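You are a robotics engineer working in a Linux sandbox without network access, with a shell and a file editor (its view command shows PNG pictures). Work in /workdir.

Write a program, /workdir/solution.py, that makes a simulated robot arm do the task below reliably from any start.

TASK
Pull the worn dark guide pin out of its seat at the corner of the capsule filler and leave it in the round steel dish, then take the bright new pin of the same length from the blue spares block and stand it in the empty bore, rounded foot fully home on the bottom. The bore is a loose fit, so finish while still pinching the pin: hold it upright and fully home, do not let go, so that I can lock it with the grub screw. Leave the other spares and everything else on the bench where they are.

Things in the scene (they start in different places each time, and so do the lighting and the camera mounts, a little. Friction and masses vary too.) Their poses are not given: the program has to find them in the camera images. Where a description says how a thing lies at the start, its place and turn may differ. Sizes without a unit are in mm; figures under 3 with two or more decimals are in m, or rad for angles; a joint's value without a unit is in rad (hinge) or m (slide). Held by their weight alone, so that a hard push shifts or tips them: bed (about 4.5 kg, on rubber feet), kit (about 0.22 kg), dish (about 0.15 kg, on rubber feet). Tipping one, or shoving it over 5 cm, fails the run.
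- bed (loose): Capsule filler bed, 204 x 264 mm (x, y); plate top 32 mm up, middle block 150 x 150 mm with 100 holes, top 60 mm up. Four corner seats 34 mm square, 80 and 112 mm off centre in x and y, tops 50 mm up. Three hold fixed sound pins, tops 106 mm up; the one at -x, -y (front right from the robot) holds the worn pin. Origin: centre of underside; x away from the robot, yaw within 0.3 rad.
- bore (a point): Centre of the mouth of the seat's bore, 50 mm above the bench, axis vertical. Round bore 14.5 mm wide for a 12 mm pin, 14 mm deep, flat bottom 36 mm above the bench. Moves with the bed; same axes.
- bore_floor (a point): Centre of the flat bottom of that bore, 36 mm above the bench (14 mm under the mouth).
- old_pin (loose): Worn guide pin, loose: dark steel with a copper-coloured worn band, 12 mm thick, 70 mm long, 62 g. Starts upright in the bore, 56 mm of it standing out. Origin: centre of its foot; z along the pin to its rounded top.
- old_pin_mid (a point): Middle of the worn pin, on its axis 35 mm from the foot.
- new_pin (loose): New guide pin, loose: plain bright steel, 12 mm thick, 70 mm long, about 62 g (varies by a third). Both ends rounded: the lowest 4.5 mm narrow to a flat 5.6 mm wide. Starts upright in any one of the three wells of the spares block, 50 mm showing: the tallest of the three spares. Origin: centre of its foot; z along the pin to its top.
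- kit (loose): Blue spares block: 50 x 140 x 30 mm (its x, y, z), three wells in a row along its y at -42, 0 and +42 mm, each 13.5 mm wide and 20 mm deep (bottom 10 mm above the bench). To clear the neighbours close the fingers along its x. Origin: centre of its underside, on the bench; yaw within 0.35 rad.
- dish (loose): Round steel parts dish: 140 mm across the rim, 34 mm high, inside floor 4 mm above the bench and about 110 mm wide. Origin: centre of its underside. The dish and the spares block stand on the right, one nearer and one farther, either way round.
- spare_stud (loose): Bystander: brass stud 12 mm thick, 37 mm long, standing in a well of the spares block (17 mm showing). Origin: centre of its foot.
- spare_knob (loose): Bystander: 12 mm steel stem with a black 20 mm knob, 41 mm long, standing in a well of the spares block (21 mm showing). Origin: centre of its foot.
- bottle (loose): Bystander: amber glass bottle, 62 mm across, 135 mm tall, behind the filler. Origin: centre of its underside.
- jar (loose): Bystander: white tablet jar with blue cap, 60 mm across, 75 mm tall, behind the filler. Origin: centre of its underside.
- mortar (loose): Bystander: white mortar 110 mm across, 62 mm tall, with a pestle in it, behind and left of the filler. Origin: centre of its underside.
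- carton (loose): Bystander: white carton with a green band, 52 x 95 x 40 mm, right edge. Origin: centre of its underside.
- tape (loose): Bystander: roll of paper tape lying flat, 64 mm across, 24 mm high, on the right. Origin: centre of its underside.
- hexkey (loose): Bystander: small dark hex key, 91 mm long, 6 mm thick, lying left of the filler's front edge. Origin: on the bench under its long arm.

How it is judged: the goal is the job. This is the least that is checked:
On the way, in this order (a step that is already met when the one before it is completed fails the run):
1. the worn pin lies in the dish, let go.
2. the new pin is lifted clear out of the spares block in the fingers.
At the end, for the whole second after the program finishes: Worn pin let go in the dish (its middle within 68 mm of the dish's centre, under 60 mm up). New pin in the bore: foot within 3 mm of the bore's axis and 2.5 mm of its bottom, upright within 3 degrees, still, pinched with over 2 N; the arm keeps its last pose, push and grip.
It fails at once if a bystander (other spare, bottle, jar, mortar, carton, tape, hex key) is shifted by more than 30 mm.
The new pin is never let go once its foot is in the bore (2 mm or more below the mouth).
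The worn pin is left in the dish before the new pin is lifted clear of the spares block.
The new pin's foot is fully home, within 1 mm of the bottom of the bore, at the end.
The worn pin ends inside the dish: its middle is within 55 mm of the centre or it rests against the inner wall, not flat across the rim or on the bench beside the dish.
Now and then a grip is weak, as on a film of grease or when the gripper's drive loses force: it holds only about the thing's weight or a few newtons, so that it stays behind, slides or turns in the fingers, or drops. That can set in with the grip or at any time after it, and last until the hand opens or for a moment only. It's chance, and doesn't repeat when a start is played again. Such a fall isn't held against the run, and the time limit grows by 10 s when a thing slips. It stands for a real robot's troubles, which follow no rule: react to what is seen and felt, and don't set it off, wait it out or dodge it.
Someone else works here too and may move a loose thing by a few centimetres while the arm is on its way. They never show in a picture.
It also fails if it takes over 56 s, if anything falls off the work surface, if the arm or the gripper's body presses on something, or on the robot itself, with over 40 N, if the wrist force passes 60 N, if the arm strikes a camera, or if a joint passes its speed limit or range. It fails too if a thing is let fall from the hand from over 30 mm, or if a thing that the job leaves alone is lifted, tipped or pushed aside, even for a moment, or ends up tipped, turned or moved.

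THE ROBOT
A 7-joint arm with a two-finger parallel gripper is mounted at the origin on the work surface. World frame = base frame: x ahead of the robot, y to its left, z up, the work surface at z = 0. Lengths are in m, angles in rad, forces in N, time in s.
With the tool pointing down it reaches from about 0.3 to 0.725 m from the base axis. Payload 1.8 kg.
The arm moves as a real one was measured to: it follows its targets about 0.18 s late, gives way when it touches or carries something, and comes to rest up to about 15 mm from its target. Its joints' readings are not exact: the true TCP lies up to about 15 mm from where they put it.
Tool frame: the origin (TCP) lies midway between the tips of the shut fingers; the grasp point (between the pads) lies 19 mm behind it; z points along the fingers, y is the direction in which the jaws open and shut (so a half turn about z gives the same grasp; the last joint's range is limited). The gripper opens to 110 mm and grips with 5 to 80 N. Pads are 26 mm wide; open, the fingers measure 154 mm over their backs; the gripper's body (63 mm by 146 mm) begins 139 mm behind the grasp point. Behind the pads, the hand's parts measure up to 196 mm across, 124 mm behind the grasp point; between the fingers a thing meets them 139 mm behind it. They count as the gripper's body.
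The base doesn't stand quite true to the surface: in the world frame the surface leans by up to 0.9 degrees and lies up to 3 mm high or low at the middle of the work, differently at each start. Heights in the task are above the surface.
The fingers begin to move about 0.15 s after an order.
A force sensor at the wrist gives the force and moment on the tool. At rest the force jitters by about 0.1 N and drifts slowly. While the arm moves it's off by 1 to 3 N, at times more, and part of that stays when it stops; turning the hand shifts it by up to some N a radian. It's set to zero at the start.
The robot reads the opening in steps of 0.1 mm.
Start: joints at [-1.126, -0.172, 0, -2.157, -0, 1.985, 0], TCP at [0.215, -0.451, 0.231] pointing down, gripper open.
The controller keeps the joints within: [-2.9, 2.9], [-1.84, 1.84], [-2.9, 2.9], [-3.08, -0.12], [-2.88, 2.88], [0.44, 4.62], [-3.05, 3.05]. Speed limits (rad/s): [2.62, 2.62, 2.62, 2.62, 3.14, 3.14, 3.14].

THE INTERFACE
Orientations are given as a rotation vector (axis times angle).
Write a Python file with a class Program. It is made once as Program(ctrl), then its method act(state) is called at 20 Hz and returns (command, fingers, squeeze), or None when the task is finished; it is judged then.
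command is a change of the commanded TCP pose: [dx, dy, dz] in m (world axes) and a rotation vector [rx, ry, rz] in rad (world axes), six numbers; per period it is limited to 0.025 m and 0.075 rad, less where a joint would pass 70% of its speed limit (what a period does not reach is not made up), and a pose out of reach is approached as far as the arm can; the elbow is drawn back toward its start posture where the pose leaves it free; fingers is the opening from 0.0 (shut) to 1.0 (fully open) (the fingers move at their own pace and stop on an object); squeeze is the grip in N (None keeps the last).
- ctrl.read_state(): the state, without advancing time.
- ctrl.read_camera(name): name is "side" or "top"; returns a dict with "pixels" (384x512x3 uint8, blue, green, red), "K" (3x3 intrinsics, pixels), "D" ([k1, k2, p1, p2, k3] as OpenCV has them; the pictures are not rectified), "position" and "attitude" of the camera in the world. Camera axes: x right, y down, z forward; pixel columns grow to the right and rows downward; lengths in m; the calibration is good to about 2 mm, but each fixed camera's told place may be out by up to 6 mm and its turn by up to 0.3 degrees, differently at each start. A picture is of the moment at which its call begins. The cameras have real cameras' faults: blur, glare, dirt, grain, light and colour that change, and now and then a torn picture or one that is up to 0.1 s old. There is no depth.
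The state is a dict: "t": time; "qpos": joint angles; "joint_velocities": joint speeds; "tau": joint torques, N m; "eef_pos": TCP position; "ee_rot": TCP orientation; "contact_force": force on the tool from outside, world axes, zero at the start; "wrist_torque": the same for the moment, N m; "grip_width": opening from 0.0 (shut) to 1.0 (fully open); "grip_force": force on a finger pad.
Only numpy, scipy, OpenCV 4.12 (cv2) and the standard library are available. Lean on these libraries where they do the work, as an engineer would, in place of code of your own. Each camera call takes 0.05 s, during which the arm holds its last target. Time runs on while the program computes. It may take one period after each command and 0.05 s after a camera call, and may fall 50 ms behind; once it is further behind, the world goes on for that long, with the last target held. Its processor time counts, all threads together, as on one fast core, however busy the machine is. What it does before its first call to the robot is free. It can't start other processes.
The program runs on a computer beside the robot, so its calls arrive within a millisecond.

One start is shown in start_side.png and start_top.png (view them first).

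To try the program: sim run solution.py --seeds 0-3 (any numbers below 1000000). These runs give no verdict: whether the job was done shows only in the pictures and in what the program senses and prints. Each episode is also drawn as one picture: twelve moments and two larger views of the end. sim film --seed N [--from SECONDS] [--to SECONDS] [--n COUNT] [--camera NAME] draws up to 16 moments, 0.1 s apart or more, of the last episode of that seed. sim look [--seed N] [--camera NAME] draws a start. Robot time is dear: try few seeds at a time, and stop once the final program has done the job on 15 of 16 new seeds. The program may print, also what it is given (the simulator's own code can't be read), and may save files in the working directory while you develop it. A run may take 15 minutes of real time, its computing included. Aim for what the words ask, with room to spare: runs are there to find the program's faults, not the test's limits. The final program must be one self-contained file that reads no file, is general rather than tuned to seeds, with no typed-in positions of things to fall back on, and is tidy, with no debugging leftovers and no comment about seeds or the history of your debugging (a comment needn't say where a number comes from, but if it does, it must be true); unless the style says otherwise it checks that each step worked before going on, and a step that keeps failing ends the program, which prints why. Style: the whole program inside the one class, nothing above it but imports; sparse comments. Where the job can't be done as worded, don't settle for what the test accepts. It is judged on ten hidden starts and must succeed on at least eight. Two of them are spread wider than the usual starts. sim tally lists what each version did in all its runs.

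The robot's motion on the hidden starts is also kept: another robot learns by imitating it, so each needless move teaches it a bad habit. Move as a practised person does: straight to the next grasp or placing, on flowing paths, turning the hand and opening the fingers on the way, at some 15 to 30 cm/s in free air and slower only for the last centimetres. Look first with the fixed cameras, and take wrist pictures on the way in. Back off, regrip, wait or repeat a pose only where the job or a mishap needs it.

View /workdir/start_side.png

View /workdir/start_top.png

```bash
cd /workdir; ls -la; sim --help; sim run --help; sim look --help; sim film --help; nproc; python3 -c "import cv2,scipy,numpy;print(cv2.__version__,scipy.__version__,numpy.__version__)"; python3 -c "import matplotlib"
```

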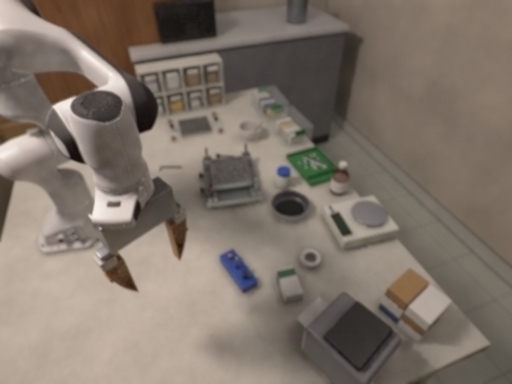

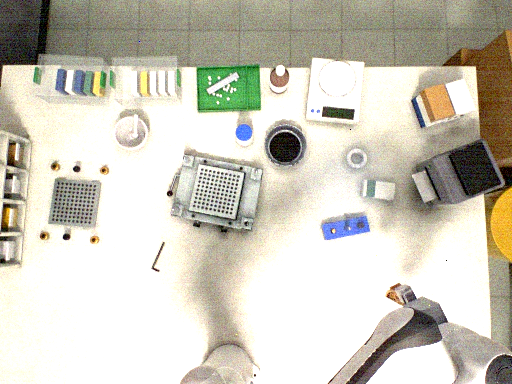

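```text
total 512
drwxr-xr-x  3 agent agent   4096 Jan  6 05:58 .
drwxr-xr-x 23 root  root    4096 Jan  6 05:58 ..
drwxr-xr-x  2 agent agent   4096 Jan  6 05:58 pics
-rw-r--r--  1 agent agent 198506 Jan  1  1970 start_side.png
-rw-r--r--  1 agent agent 309294 Jan  1  1970 start_top.png
usage: sim [-h] {run,look,film,tally} ...

positional arguments:
  {run,look,film,tally}

options:
  -h, --help            show this help message and exit
usage: sim run [-h] [--seeds SEEDS] [--film] program

positional arguments:
  program

options:
  -h, --help     show this help message and exit
  --seeds SEEDS
  --film
usage: sim look [-h] [--seed SEED] [--camera CAMERA]

options:
  -h, --help       show this help message and exit
  --seed SEED
  --camera CAMERA
usage: sim film [-h] [--seed SEED] [--from START] [--to STOP] [--n N]
                [--camera CAMERA]

options:
  -h, --help       show this help message and exit
  --seed SEED
  --from START
  --to STOP
  --n N
  --camera CAMERA
4
4.12.0 1.16.1 2.3.5
Traceback (most recent call last):
  File "<string>", line 1, in <module>
    import matplotlib
ModuleNotFoundError: No module named 'matplotlib'
```

```bash
cd /workdir; mkdir -p dev; cat > probe.py <<'E'
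import numpy as np, cv2, pickle, time, os
class Program:
    def __init__(s, ctrl):
        s.c=ctrl
        out=[]
        st=ctrl.read_state()
        for i in range(4):
            for n in ('top','side'):
                out.append((n,ctrl.read_camera(n)))
        k=len([f for f in os.listdir('/workdir/dev') if f.startswith('p')])
        pickle.dump((st,out),open(f'/workdir/dev/p{k}.pkl','wb'))
        if k==0:
            print(st)
            for n,c in out[:2]: print(n,{k:v for k,v in c.items() if k!='pixels'})
    def act(s,st):
        return None
E
sim run probe.py --seeds 0-0; ls dev pics; sim look --seed 1; sim tally
```

```text
seed 0: ran (1.7 s)
  peaks (forces smoothed over 0.04 s; joint_speed as a share of its limit): {'wrist_N': 0.11, 'joint_speed': 0.0}
  printed:
    {'t': 0.0, 'qpos': array([-1.12600257e+00, -1.72699881e-01,  2.51327245e-05, -2.15570651e+00,
           -4.29872095e-09,  1.98483426e+00,  4.99918602e-06]), 'joint_velocities': array([-0.00334704, -0.00093731, -0.00271095,  0.00023234,  0.00154618,
            0.00471349,  0.00059777]), 'tau': array([ -0.1061056 , -26.41551953,  -0.29151353,  24.91585155,
             0.73479378,   2.58892383,   0.16478425]), 'eef_pos': array([ 0.21535943, -0.45179098,  0.23208333]), 'ee_rot': array([ 2.65589779e+00, -1.67620243e+00,  2.42339326e-03]), 'contact_force': array([0., 0., 0.]), 'wrist_torque': array([-0.00158626, -0.00102605, -0.00238598]), 'grip_force': 0.0, 'grip_width': 1.0002805429864254}
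    top {'K': array([[379.12,   0.  , 252.14],
           [  0.  , 379.12, 172.94],
           [  0.  ,   0.  ,   1.  ]]), 'D': array([ 0.16, -0.22,  0.  ,  0.  ,  0.  ]), 'position': array([ 0.43016549, -0.10368526,  1.25749249]), 'attitude': array([-2.13291763,  2.14965245, -0.15308235])}
    side {'K': array([[338.336,   0.   , 255.5  ],
           [  0.   , 338.336, 191.5  ],
           [  0.   ,   0.   ,   1.   ]]), 'D': array([-0.05,  0.06,  0.  ,  0.  ,  0.  ]), 'position': array([ 0.28369421, -0.94822697,  0.84143362]), 'attitude': array([-2.2413884 ,  0.40892006, -0.19386977])}
1 run
dev:
p0.pkl

pics:
picture: /workdir/pics/look_1.png
version 1, probe.py: 1 runs, on seeds 0; peak wrist force 0 N, highest fall 0 mm, largest shift of a thing to be left alone 0 mm
The program as it stands hasn't run.
```

```bash
cd /workdir; sim run probe.py --seeds 1-7 | grep -v peaks; cat > dev/v.py <<'E'
import pickle,cv2,numpy as np
from scipy.spatial.transform import Rotation as R
def load(k): return pickle.load(open(f'/workdir/dev/p{k}.pkl','rb'))
def proj(c,P):
    Rm=R.from_rotvec(c['attitude']).as_matrix()
    Pc=(np.asarray(P,float).reshape(-1,3)-c['position'])@Rm
    return cv2.projectPoints(Pc,np.zeros(3),np.zeros(3),c['K'],c['D'])[0].reshape(-1,2)
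E
cd dev; python3 -c "
from v import *
T=[];S=[]
for k in range(8):
    st,o=load(k)
    print(o[0][1]['position'],o[1][1]['position'],o[0][1]['K'][0,0],o[1][1]['K'][0,0])
    T.append(cv2.resize(o[0][1]['pixels'][80:280,140:420],None,fx=2,fy=2,interpolation=cv2.INTER_CUBIC))
    S.append(cv2.resize(o[1][1]['pixels'][120:320,120:400],None,fx=2,fy=2,interpolation=cv2.INTER_CUBIC))
f=lambda T:np.vstack([np.hstack(T[i:i+3]) for i in (0,3)]+[np.hstack(T[6:8]+[T[0]*0])])
cv2.imwrite('T.png',f(T));cv2.imwrite('S.png',f(S))
"
```

View /workdir/dev/T.png

View /workdir/dev/S.png

View /workdir/pics/look_1.png

```text
seed 1: ran (1.7 s)
seed 2: ran (1.7 s)
seed 3: ran (1.7 s)
seed 4: ran (1.7 s)
seed 5: ran (1.7 s)
seed 6: ran (1.7 s)
seed 7: ran (1.7 s)
7 run
[ 0.43016549 -0.10368526  1.25749249] [ 0.28369421 -0.94822697  0.84143362] 379.12 338.336
[ 0.42820114 -0.08156353  1.27804734] [ 0.29375939 -0.92613437  0.86470147] 379.12 338.336
[ 0.41774054 -0.08798228  1.27722925] [ 0.25050158 -0.9209487   0.8354757 ] 379.12 338.336
[ 0.42038321 -0.0789875   1.28031861] [ 0.27700669 -0.93203637  0.8718102 ] 379.12 338.336
[ 0.42468967 -0.09232406  1.28394048] [ 0.30643225 -0.95165888  0.88270778] 379.12 338.336
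[ 0.42263823 -0.08709642  1.26626401] [ 0.26630819 -0.94123458  0.85397444] 379.12 338.336
[ 0.40027622 -0.10738782  1.25982027] [ 0.25899032 -0.95591594  0.854786  ] 379.12 338.336
[ 0.46304664 -0.10008595  1.27331655] [ 0.29283719 -0.94285756  0.86261779] 379.12 338.336
```

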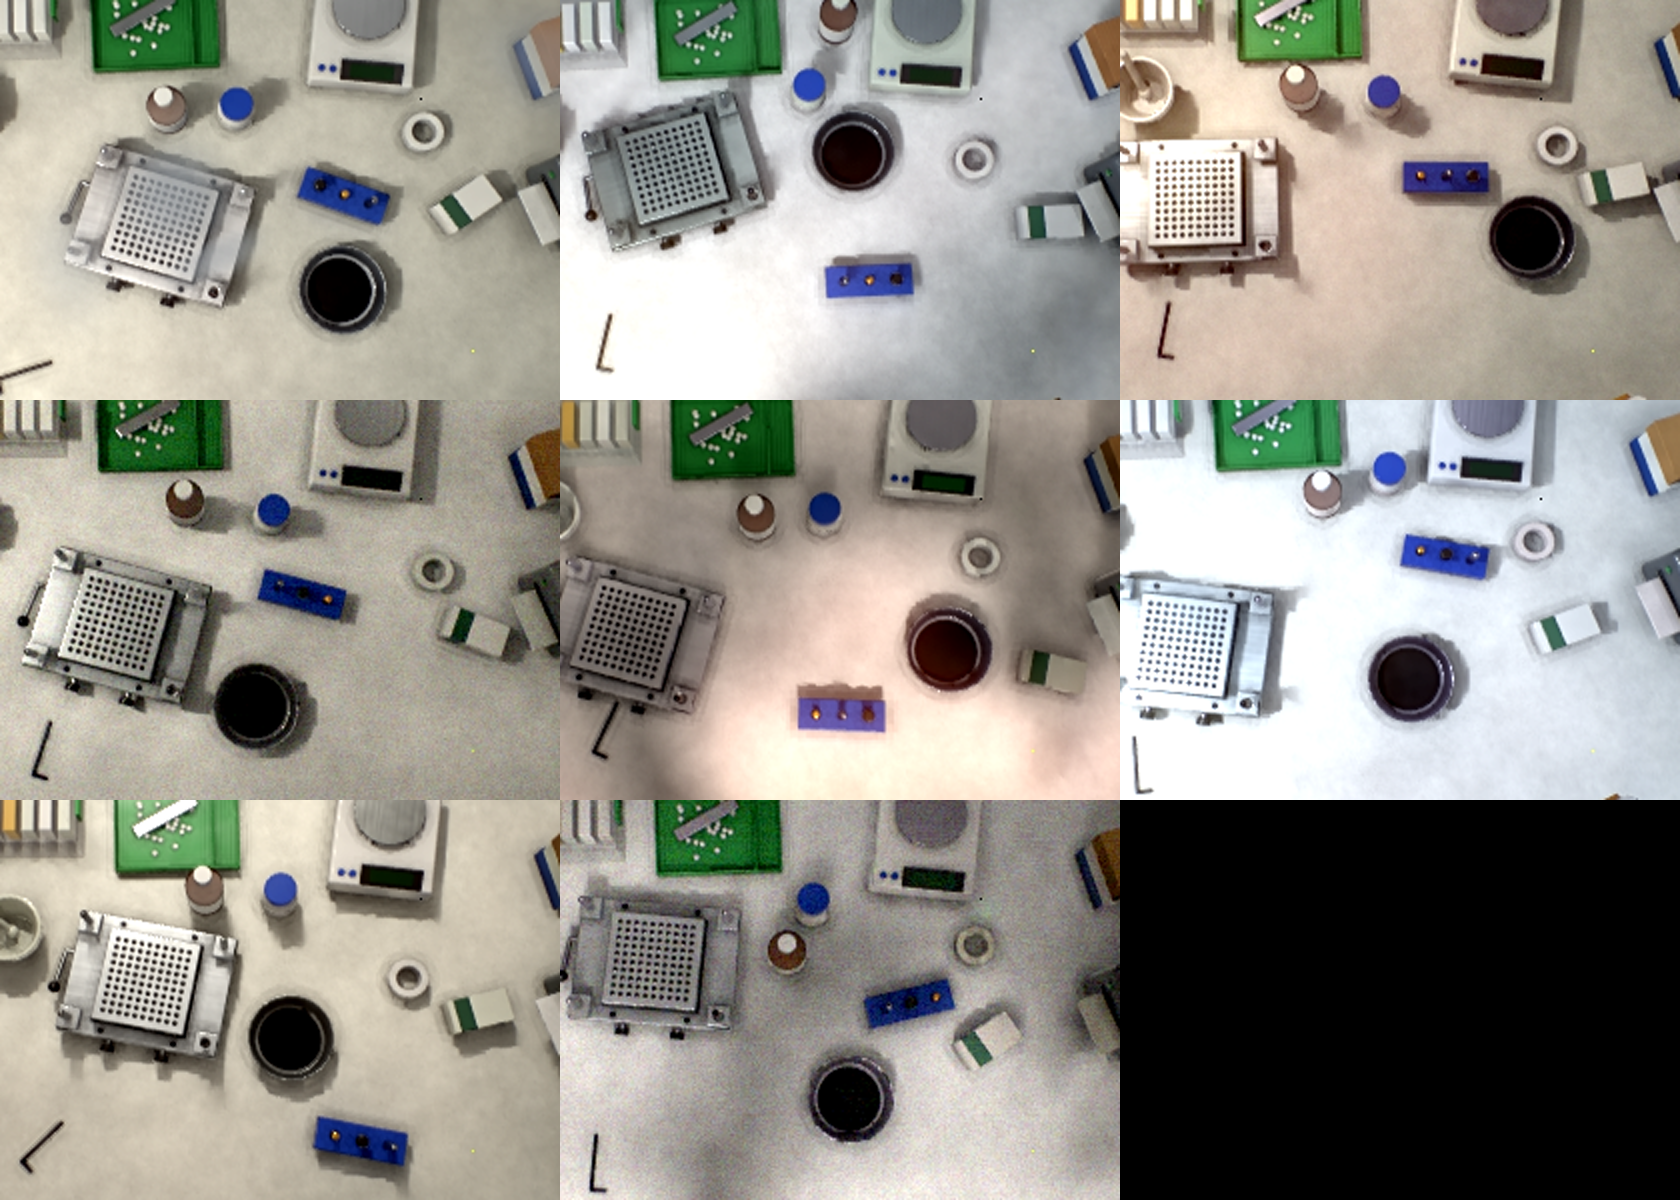

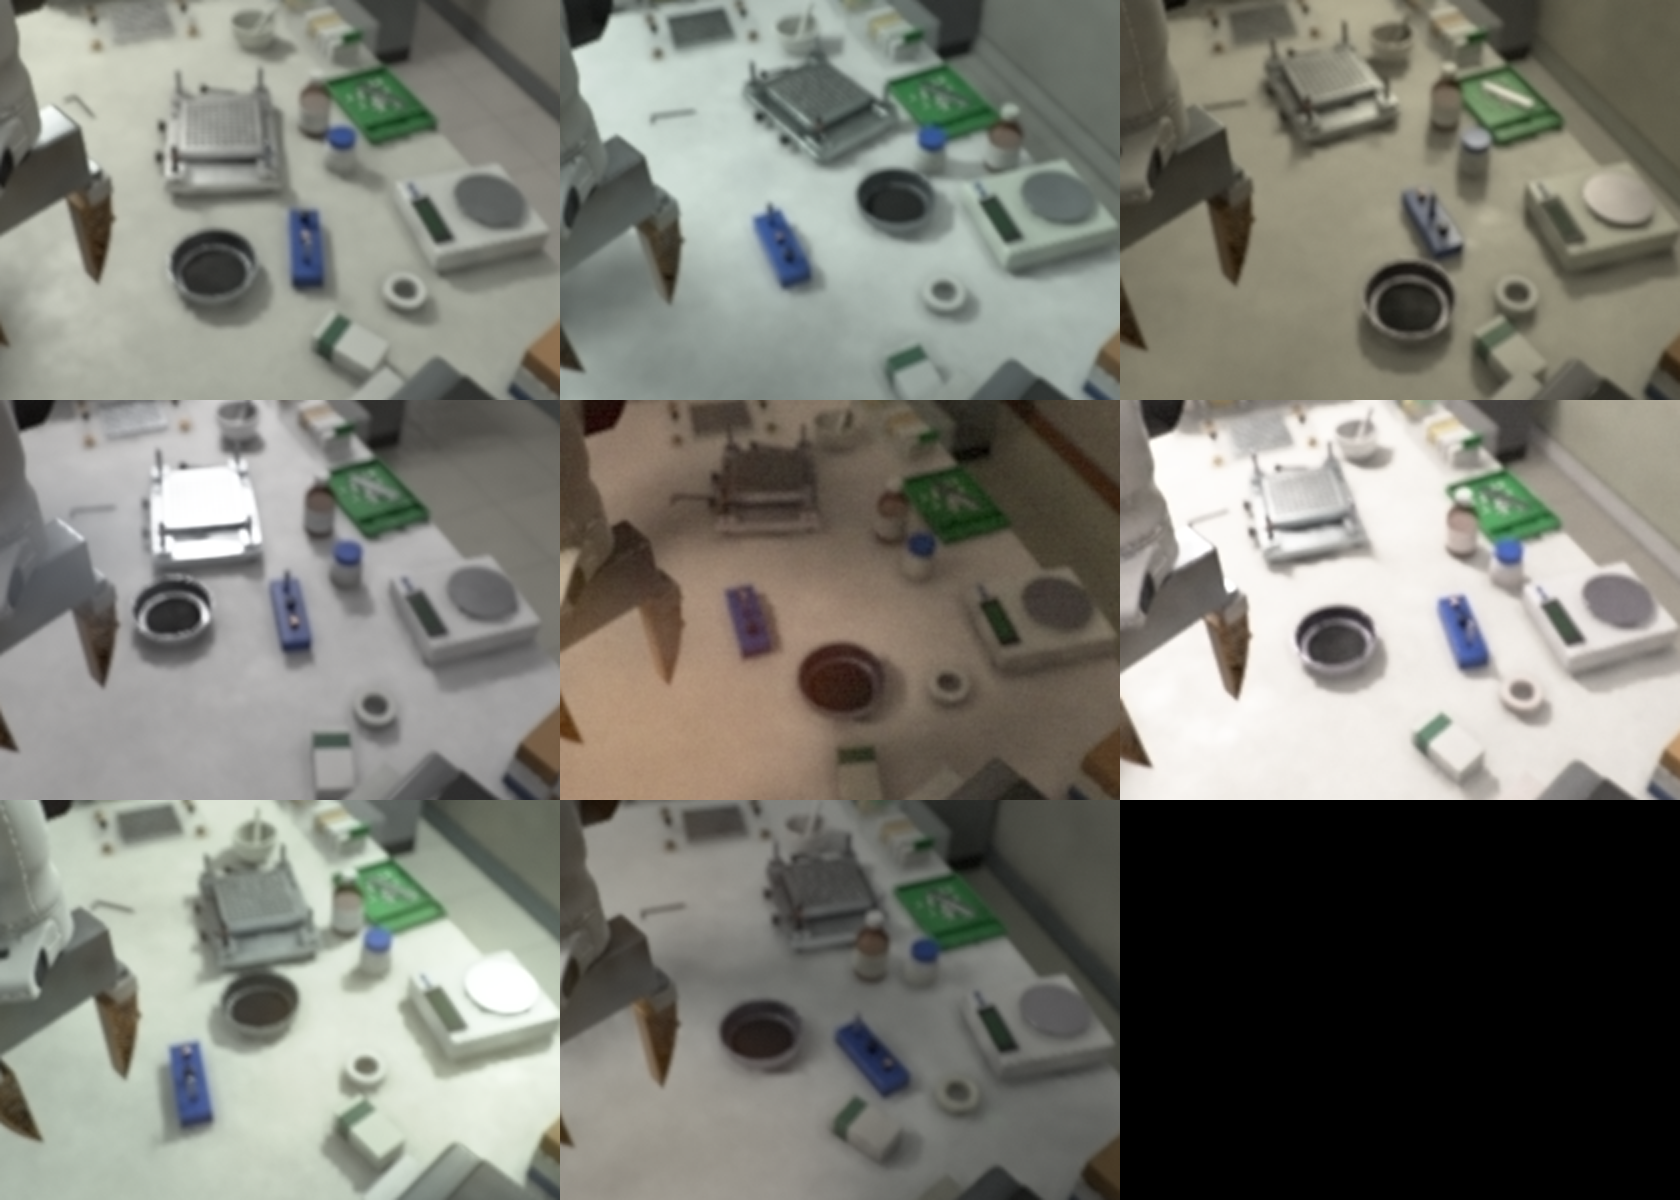

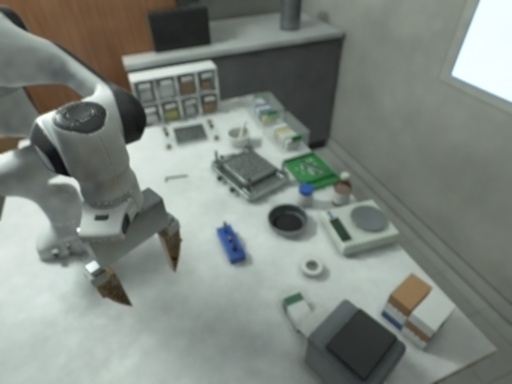

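```bash
cd /workdir/dev; cat >> v.py <<'E'
def ortho(c,cx,cy,z,hx,hy,res,yaw=0,img=None):
    xs=np.arange(hx,-hx-1e-9,-res); ys=np.arange(hy,-hy-1e-9,-res)
    X,Y=np.meshgrid(xs,ys,indexing='ij')
    P=np.stack([cx+X*np.cos(yaw)-Y*np.sin(yaw),cy+X*np.sin(yaw)+Y*np.cos(yaw),X*0+z],-1)
    uv=proj(c,P).reshape(X.shape+(2,)).astype(np.float32)
    return cv2.remap(c['pixels'] if img is None else img,uv[...,0],uv[...,1],cv2.INTER_CUBIC)
E
python3 -c "
from v import *
T=[]
for k in (0,6):
    st,o=load(k)
    T.append(ortho(o[0][1],.5,-.1,.06,.22,.4,.0005))
cv2.imwrite('T.png',np.vstack(T))
st,o=load(3)
cv2.imwrite('S.png',np.vstack([np.hstack([cv2.resize(o[i][1]['pixels'][140:260,140:330],None,fx=4,fy=4,interpolation=cv2.INTER_CUBIC) for i in j]) for j in ((0,2),(4,6))]))
"
```

View /workdir/dev/T.png

View /workdir/dev/S.png

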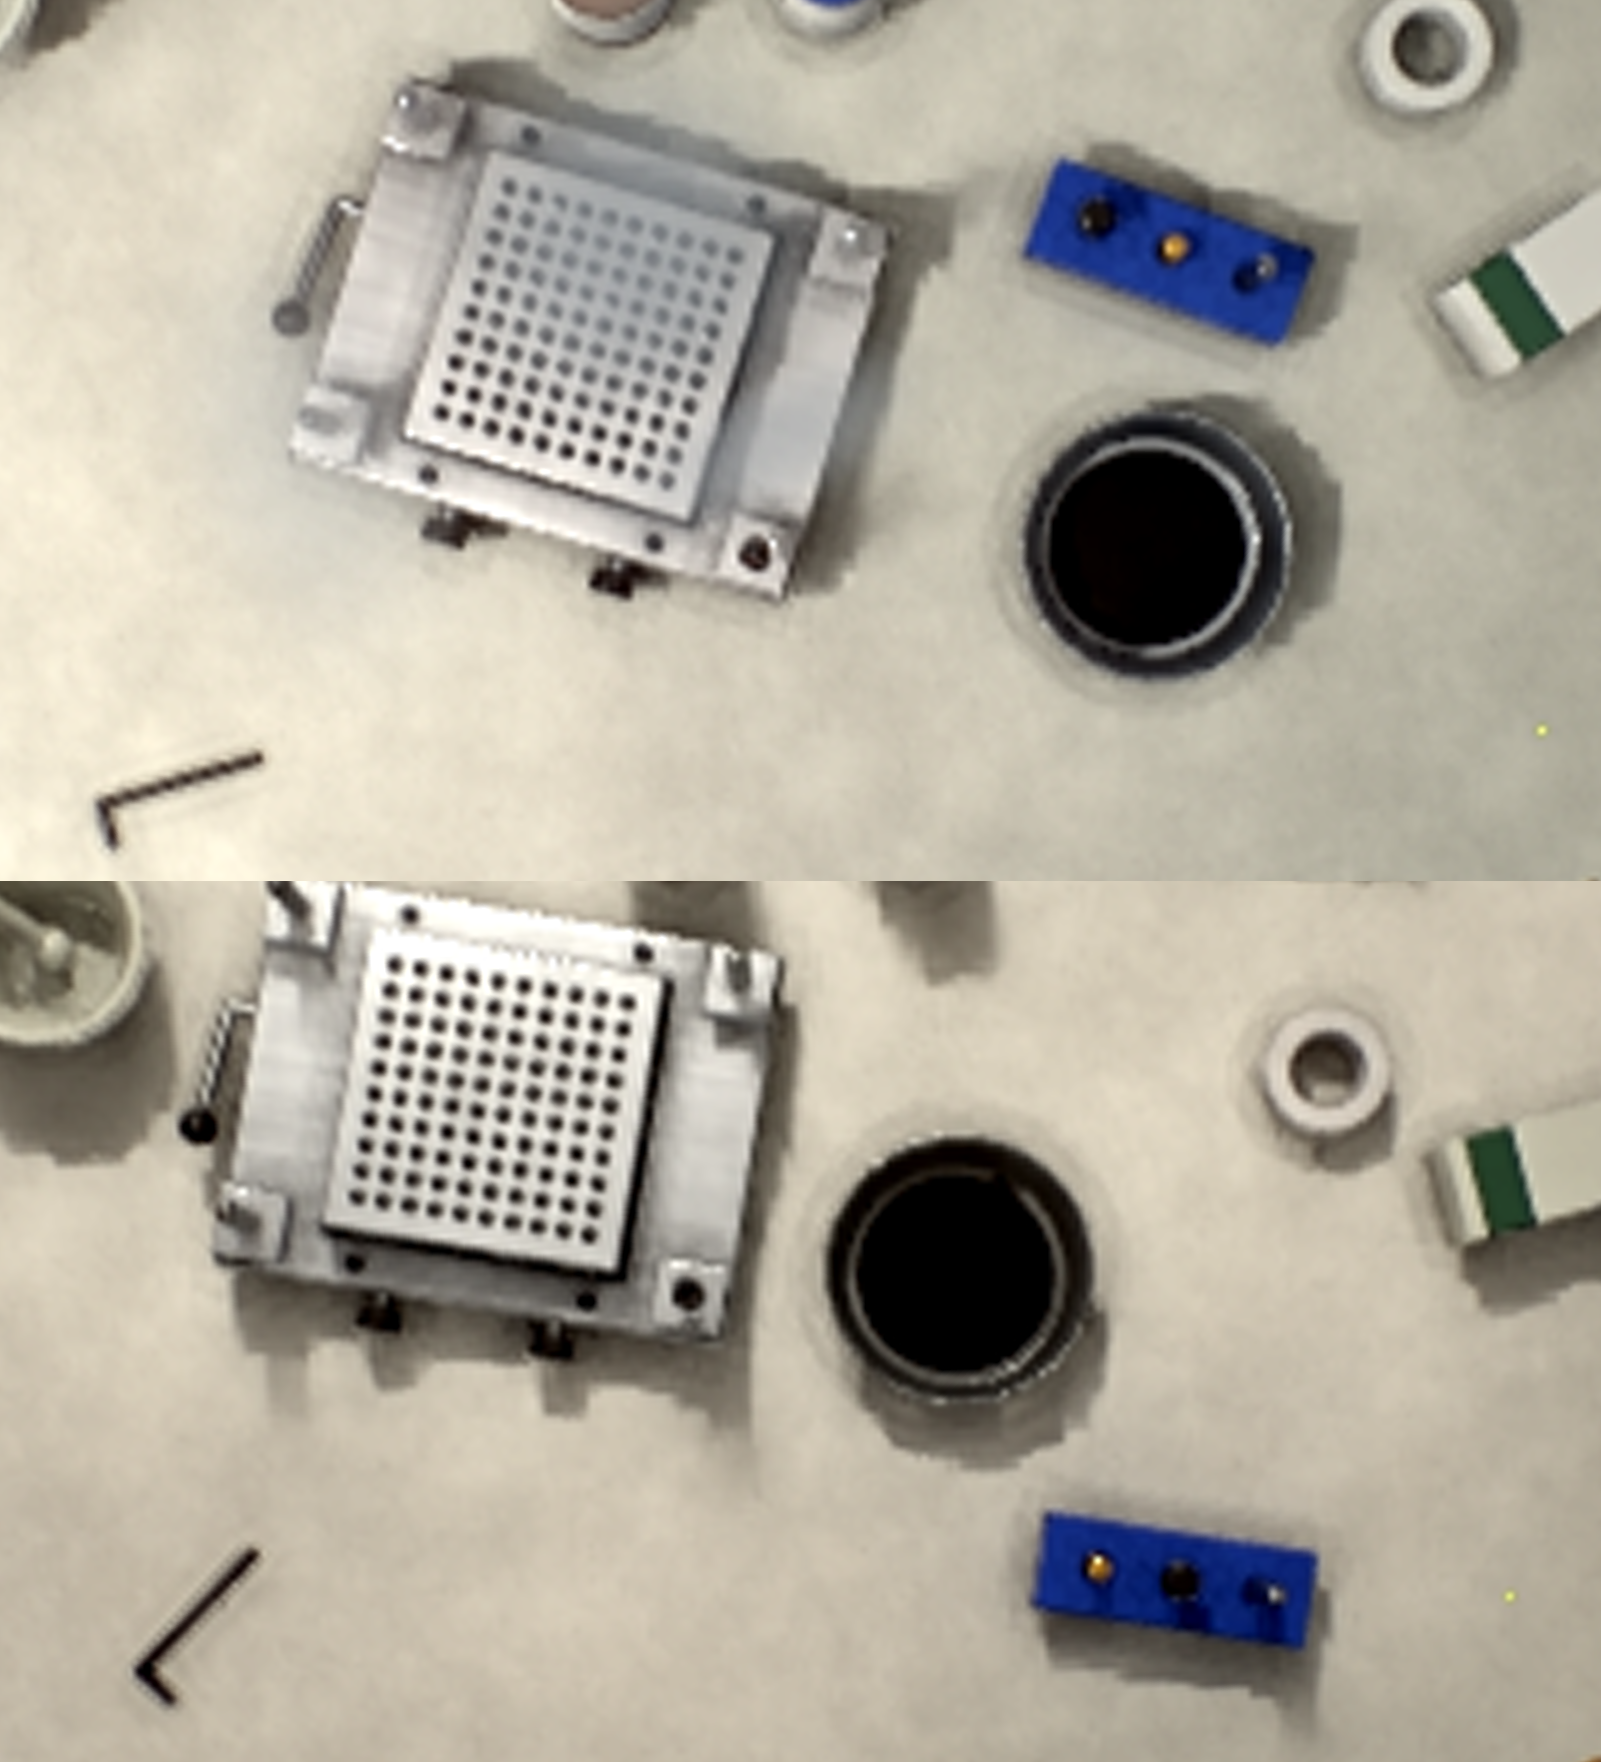

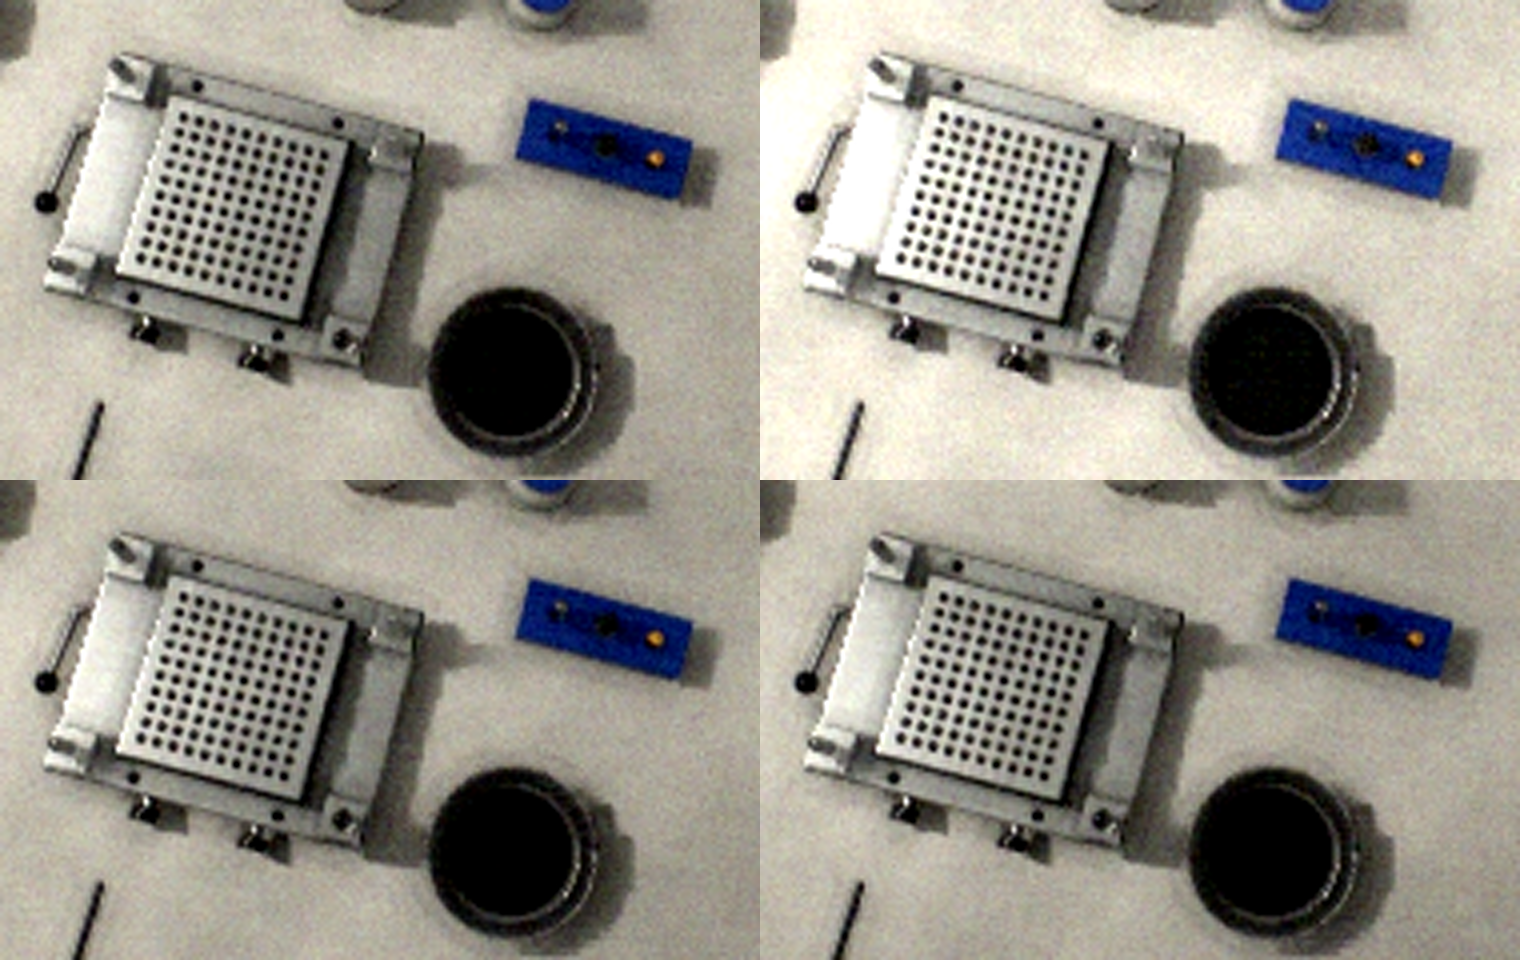

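```bash
cd /workdir/dev; cat > per.py <<'E'
import numpy as np, cv2, time
from scipy.spatial.transform import Rotation as R
from v import *
def holes(pitch,res,half,yaw=0):
    a=np.arange(half,-half-1e-9,-res); X,Y=np.meshgrid(a,a,indexing='ij')
    u,v=X*np.cos(yaw)+Y*np.sin(yaw),-X*np.sin(yaw)+Y*np.cos(yaw)
    near=lambda w:w-(np.clip(np.round(w/pitch+4.5),0,9)-4.5)*pitch
    return np.exp(-(near(u)**2+near(v)**2)/(2*.003**2)).astype(np.float32)
def bed(c):
    g=np.log(cv2.cvtColor(c['pixels'],cv2.COLOR_BGR2GRAY).astype(np.float32)+20)
    g=cv2.GaussianBlur(g,(0,0),1.5)-g
    res=.002
    o=ortho(c,.5,0,.06,.3,.4,res,img=g)
    best=(-1,)
    for yaw in np.arange(-.45,.46,.04):
        m=cv2.matchTemplate(o,holes(.0131,res,.068,yaw),cv2.TM_CCOEFF_NORMED)
        _,s,_,l=cv2.minMaxLoc(m)
        if s>best[0]: best=(s,.8-(l[1]+34)*res,.4-(l[0]+34)*res,yaw)
    s,x,y,yaw=best
    o=ortho(c,x,y,.06,.068,.068,.001,yaw,img=g)
    cc,W=cv2.findTransformECC(holes(.0131,.001,.068),o,np.eye(2,3,dtype=np.float32),cv2.MOTION_AFFINE,(3,30,1e-5),None,1)
    return best,cc,W
if __name__=='__main__':
  for k in range(8):
    st,o=load(k)
    for i in (0,2):
        t=time.time();b,cc,W=bed(o[i][1]);print(k,np.round(b,3),round(cc,2),np.round(W[:,:2].ravel(),4),np.round(W@[68,68,1]-68,2),round(time.time()-t,2))
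E
python3 per.py
```

```text
0 [ 0.756  0.554  0.006 -0.29 ] 0.86 [ 1.0004 -0.0024  0.005   0.9997] [0.23 0.85] 0.67
0 [ 0.756  0.554  0.006 -0.29 ] 0.86 [ 1.0003 -0.0024  0.005   0.9997] [0.23 0.85] 0.26
1 [0.826 0.642 0.102 0.27 ] 0.95 [ 0.9914 -0.0019  0.0027  0.9895] [ 0.29 -0.4 ] 0.21
1 [0.827 0.642 0.102 0.27 ] 0.95 [ 0.9914 -0.0018  0.0027  0.9894] [ 0.29 -0.4 ] 0.19
2 [0.837 0.564 0.17  0.03 ] 0.96 [ 0.9956  0.0235 -0.018   0.9952] [-0.92 -0.11] 0.19
2 [0.835 0.564 0.17  0.03 ] 0.95 [ 0.9957  0.0235 -0.0179  0.995 ] [-0.92 -0.11] 0.19
3 [ 0.874  0.55   0.078 -0.25 ] 0.95 [ 0.9988  0.0052 -0.0038  0.9999] [-0.09 -0.23] 0.21
3 [ 0.87   0.55   0.078 -0.25 ] 0.95 [ 0.9987  0.0053 -0.0041  1.0002] [-0.11 -0.22] 0.2
4 [ 0.805  0.538  0.188 -0.25 ] 0.89 [ 0.9932 -0.0087  0.0053  0.9903] [0.34 0.12] 0.22
4 [ 0.805  0.534  0.176 -0.25 ] 0.95 [ 0.9914 -0.0088  0.0055  0.9908] [ 0.79 -0.7 ] 0.21
5 [ 0.84   0.51   0.164 -0.13 ] 0.93 [ 0.9957 -0.0033  0.0035  0.9931] [-0.72 -0.76] 0.21
5 [ 0.84   0.51   0.164 -0.13 ] 0.93 [ 0.9957 -0.0033  0.0035  0.9931] [-0.72 -0.76] 0.18
6 [ 0.896  0.61   0.054 -0.17 ] 0.96 [ 0.998   0.0079 -0.0059  0.9972] [-0.18 -0.55] 0.2
6 [ 0.895  0.61   0.054 -0.17 ] 0.96 [ 0.998   0.0079 -0.0059  0.997 ] [-0.17 -0.55] 0.2
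7 [ 0.852  0.654  0.114 -0.09 ] 0.93 [ 0.9956  0.0163 -0.0175  0.9946] [-0.63  0.05] 0.45
7 [ 0.854  0.654  0.114 -0.09 ] 0.93 [ 0.9954  0.0157 -0.0184  0.9951] [-0.63  0.07] 0.2
```

```bash
cd /workdir; cat > ex1.py <<'E'
import numpy as np, cv2, pickle, time, os, sys
from scipy.spatial.transform import Rotation as R
sys.path.insert(0,'/workdir/dev')
from per import bed
def down(yaw): return R.from_euler('z',yaw)*R.from_euler('x',np.pi)
class Program:
    def __init__(s, ctrl):
        s.c=ctrl; s.st=ctrl.read_state(); s.log=[]; s.im=[]
        s.p=s.st['eef_pos'].copy(); s.r=R.from_rotvec(s.st['ee_rot']); s.f=1.; s.sq=40
        s.g=s.run()
    def snap(s,names=('top','side'),tag=''):
        for n in names:
            st=s.c.read_state(); c=s.c.read_camera(n); s.im.append((n,tag,st,c))
        return c
    def act(s,st):
        s.st=st
        p0,r0=s.p.copy(),s.r
        try: next(s.g)
        except StopIteration:
            k=len([f for f in os.listdir('/workdir/dev') if f.startswith('e1_')])
            pickle.dump((s.log,s.im),open(f'/workdir/dev/e1_{k}.pkl','wb'))
            return None
        s.log.append((st,s.p.copy(),s.r.as_rotvec(),s.f))
        return np.r_[s.p-p0,(s.r*r0.inv()).as_rotvec()],s.f,s.sq
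    def move(s,p,yaw,T):
        p0,r0=s.p.copy(),s.r; d=(down(yaw)*r0.inv()).as_rotvec(); n=int(T*20)
        for i in range(1,n+1):
            u=i/n; u=u*u*(3-2*u)
            s.p=p0+u*(np.array(p)-p0); s.r=R.from_rotvec(d*u)*r0
            yield
    def wait(s,T):
        for i in range(int(T*20)): yield
    def run(s):
        c=s.snap(('side','top'),'start')
        (_,x,y,yaw),_,_=bed(c)
        b=np.array([x,y])+R.from_euler('z',yaw).apply([-.08,-.112,0])[:2]
        print(x,y,yaw,b)
        yield from s.move([.33,-.35,.2],-.6,1.2); yield from s.wait(.6); s.snap(tag='a')
        s.f=.4
        yield from s.move([*b,.16],0,1.5); yield from s.wait(1); s.snap(tag='b')
        for yw in (-.5,-1,-1.57):
            yield from s.move([*b,.16],yw,.8); yield from s.wait(.6); s.snap(tag='c')
        s.f=1
        yield from s.wait(.8); s.snap(tag='d')
        s.f=.4
        yield from s.move([*b,.16],0,1.8); yield from s.wait(.4)
        for d in ([.002,0,0],[.004,0,0],[.006,0,0],[0,0,0],[0,.002,0],[0,.004,0],[0,.006,0],[0,0,0]):
            yield from s.move(np.array([*b,.16])+d,0,.1); yield from s.wait(.5)
        yield from s.move([*b,.075],0,1.2); yield from s.wait(.6); s.snap(tag='e')
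        s.f=0
        yield from s.wait(1.5); s.snap(tag='f')
        for d in ([.006,0,0],[-.006,0,0],[0,0,0],[0,.006,0],[0,-.006,0],[0,0,0],[0,0,-.015]):
            yield from s.move(np.array([*b,.075])+d,0,.6); yield from s.wait(.4)
        yield from s.move([*b,.14],0,1.2); yield from s.wait(.6); s.snap(tag='g')
        yield from s.move([*b,.10],0,.8); yield from s.wait(.6); s.snap(tag='h')
E
sim run ex1.py --seeds 0-0
```

```text
seed 0: ran (32.27 s, 0.07 s of it while the program computed)
  peaks (forces smoothed over 0.04 s; joint_speed as a share of its limit): {'wrist_N': 10.78, 'joint_speed': 0.4}
  printed:
    0.554 0.006000000000000005 -0.2900000000000001 [ 0.44531384 -0.07844714]
seed 0 drawn, picture: /workdir/pics/film_9_0.png
1 run
```

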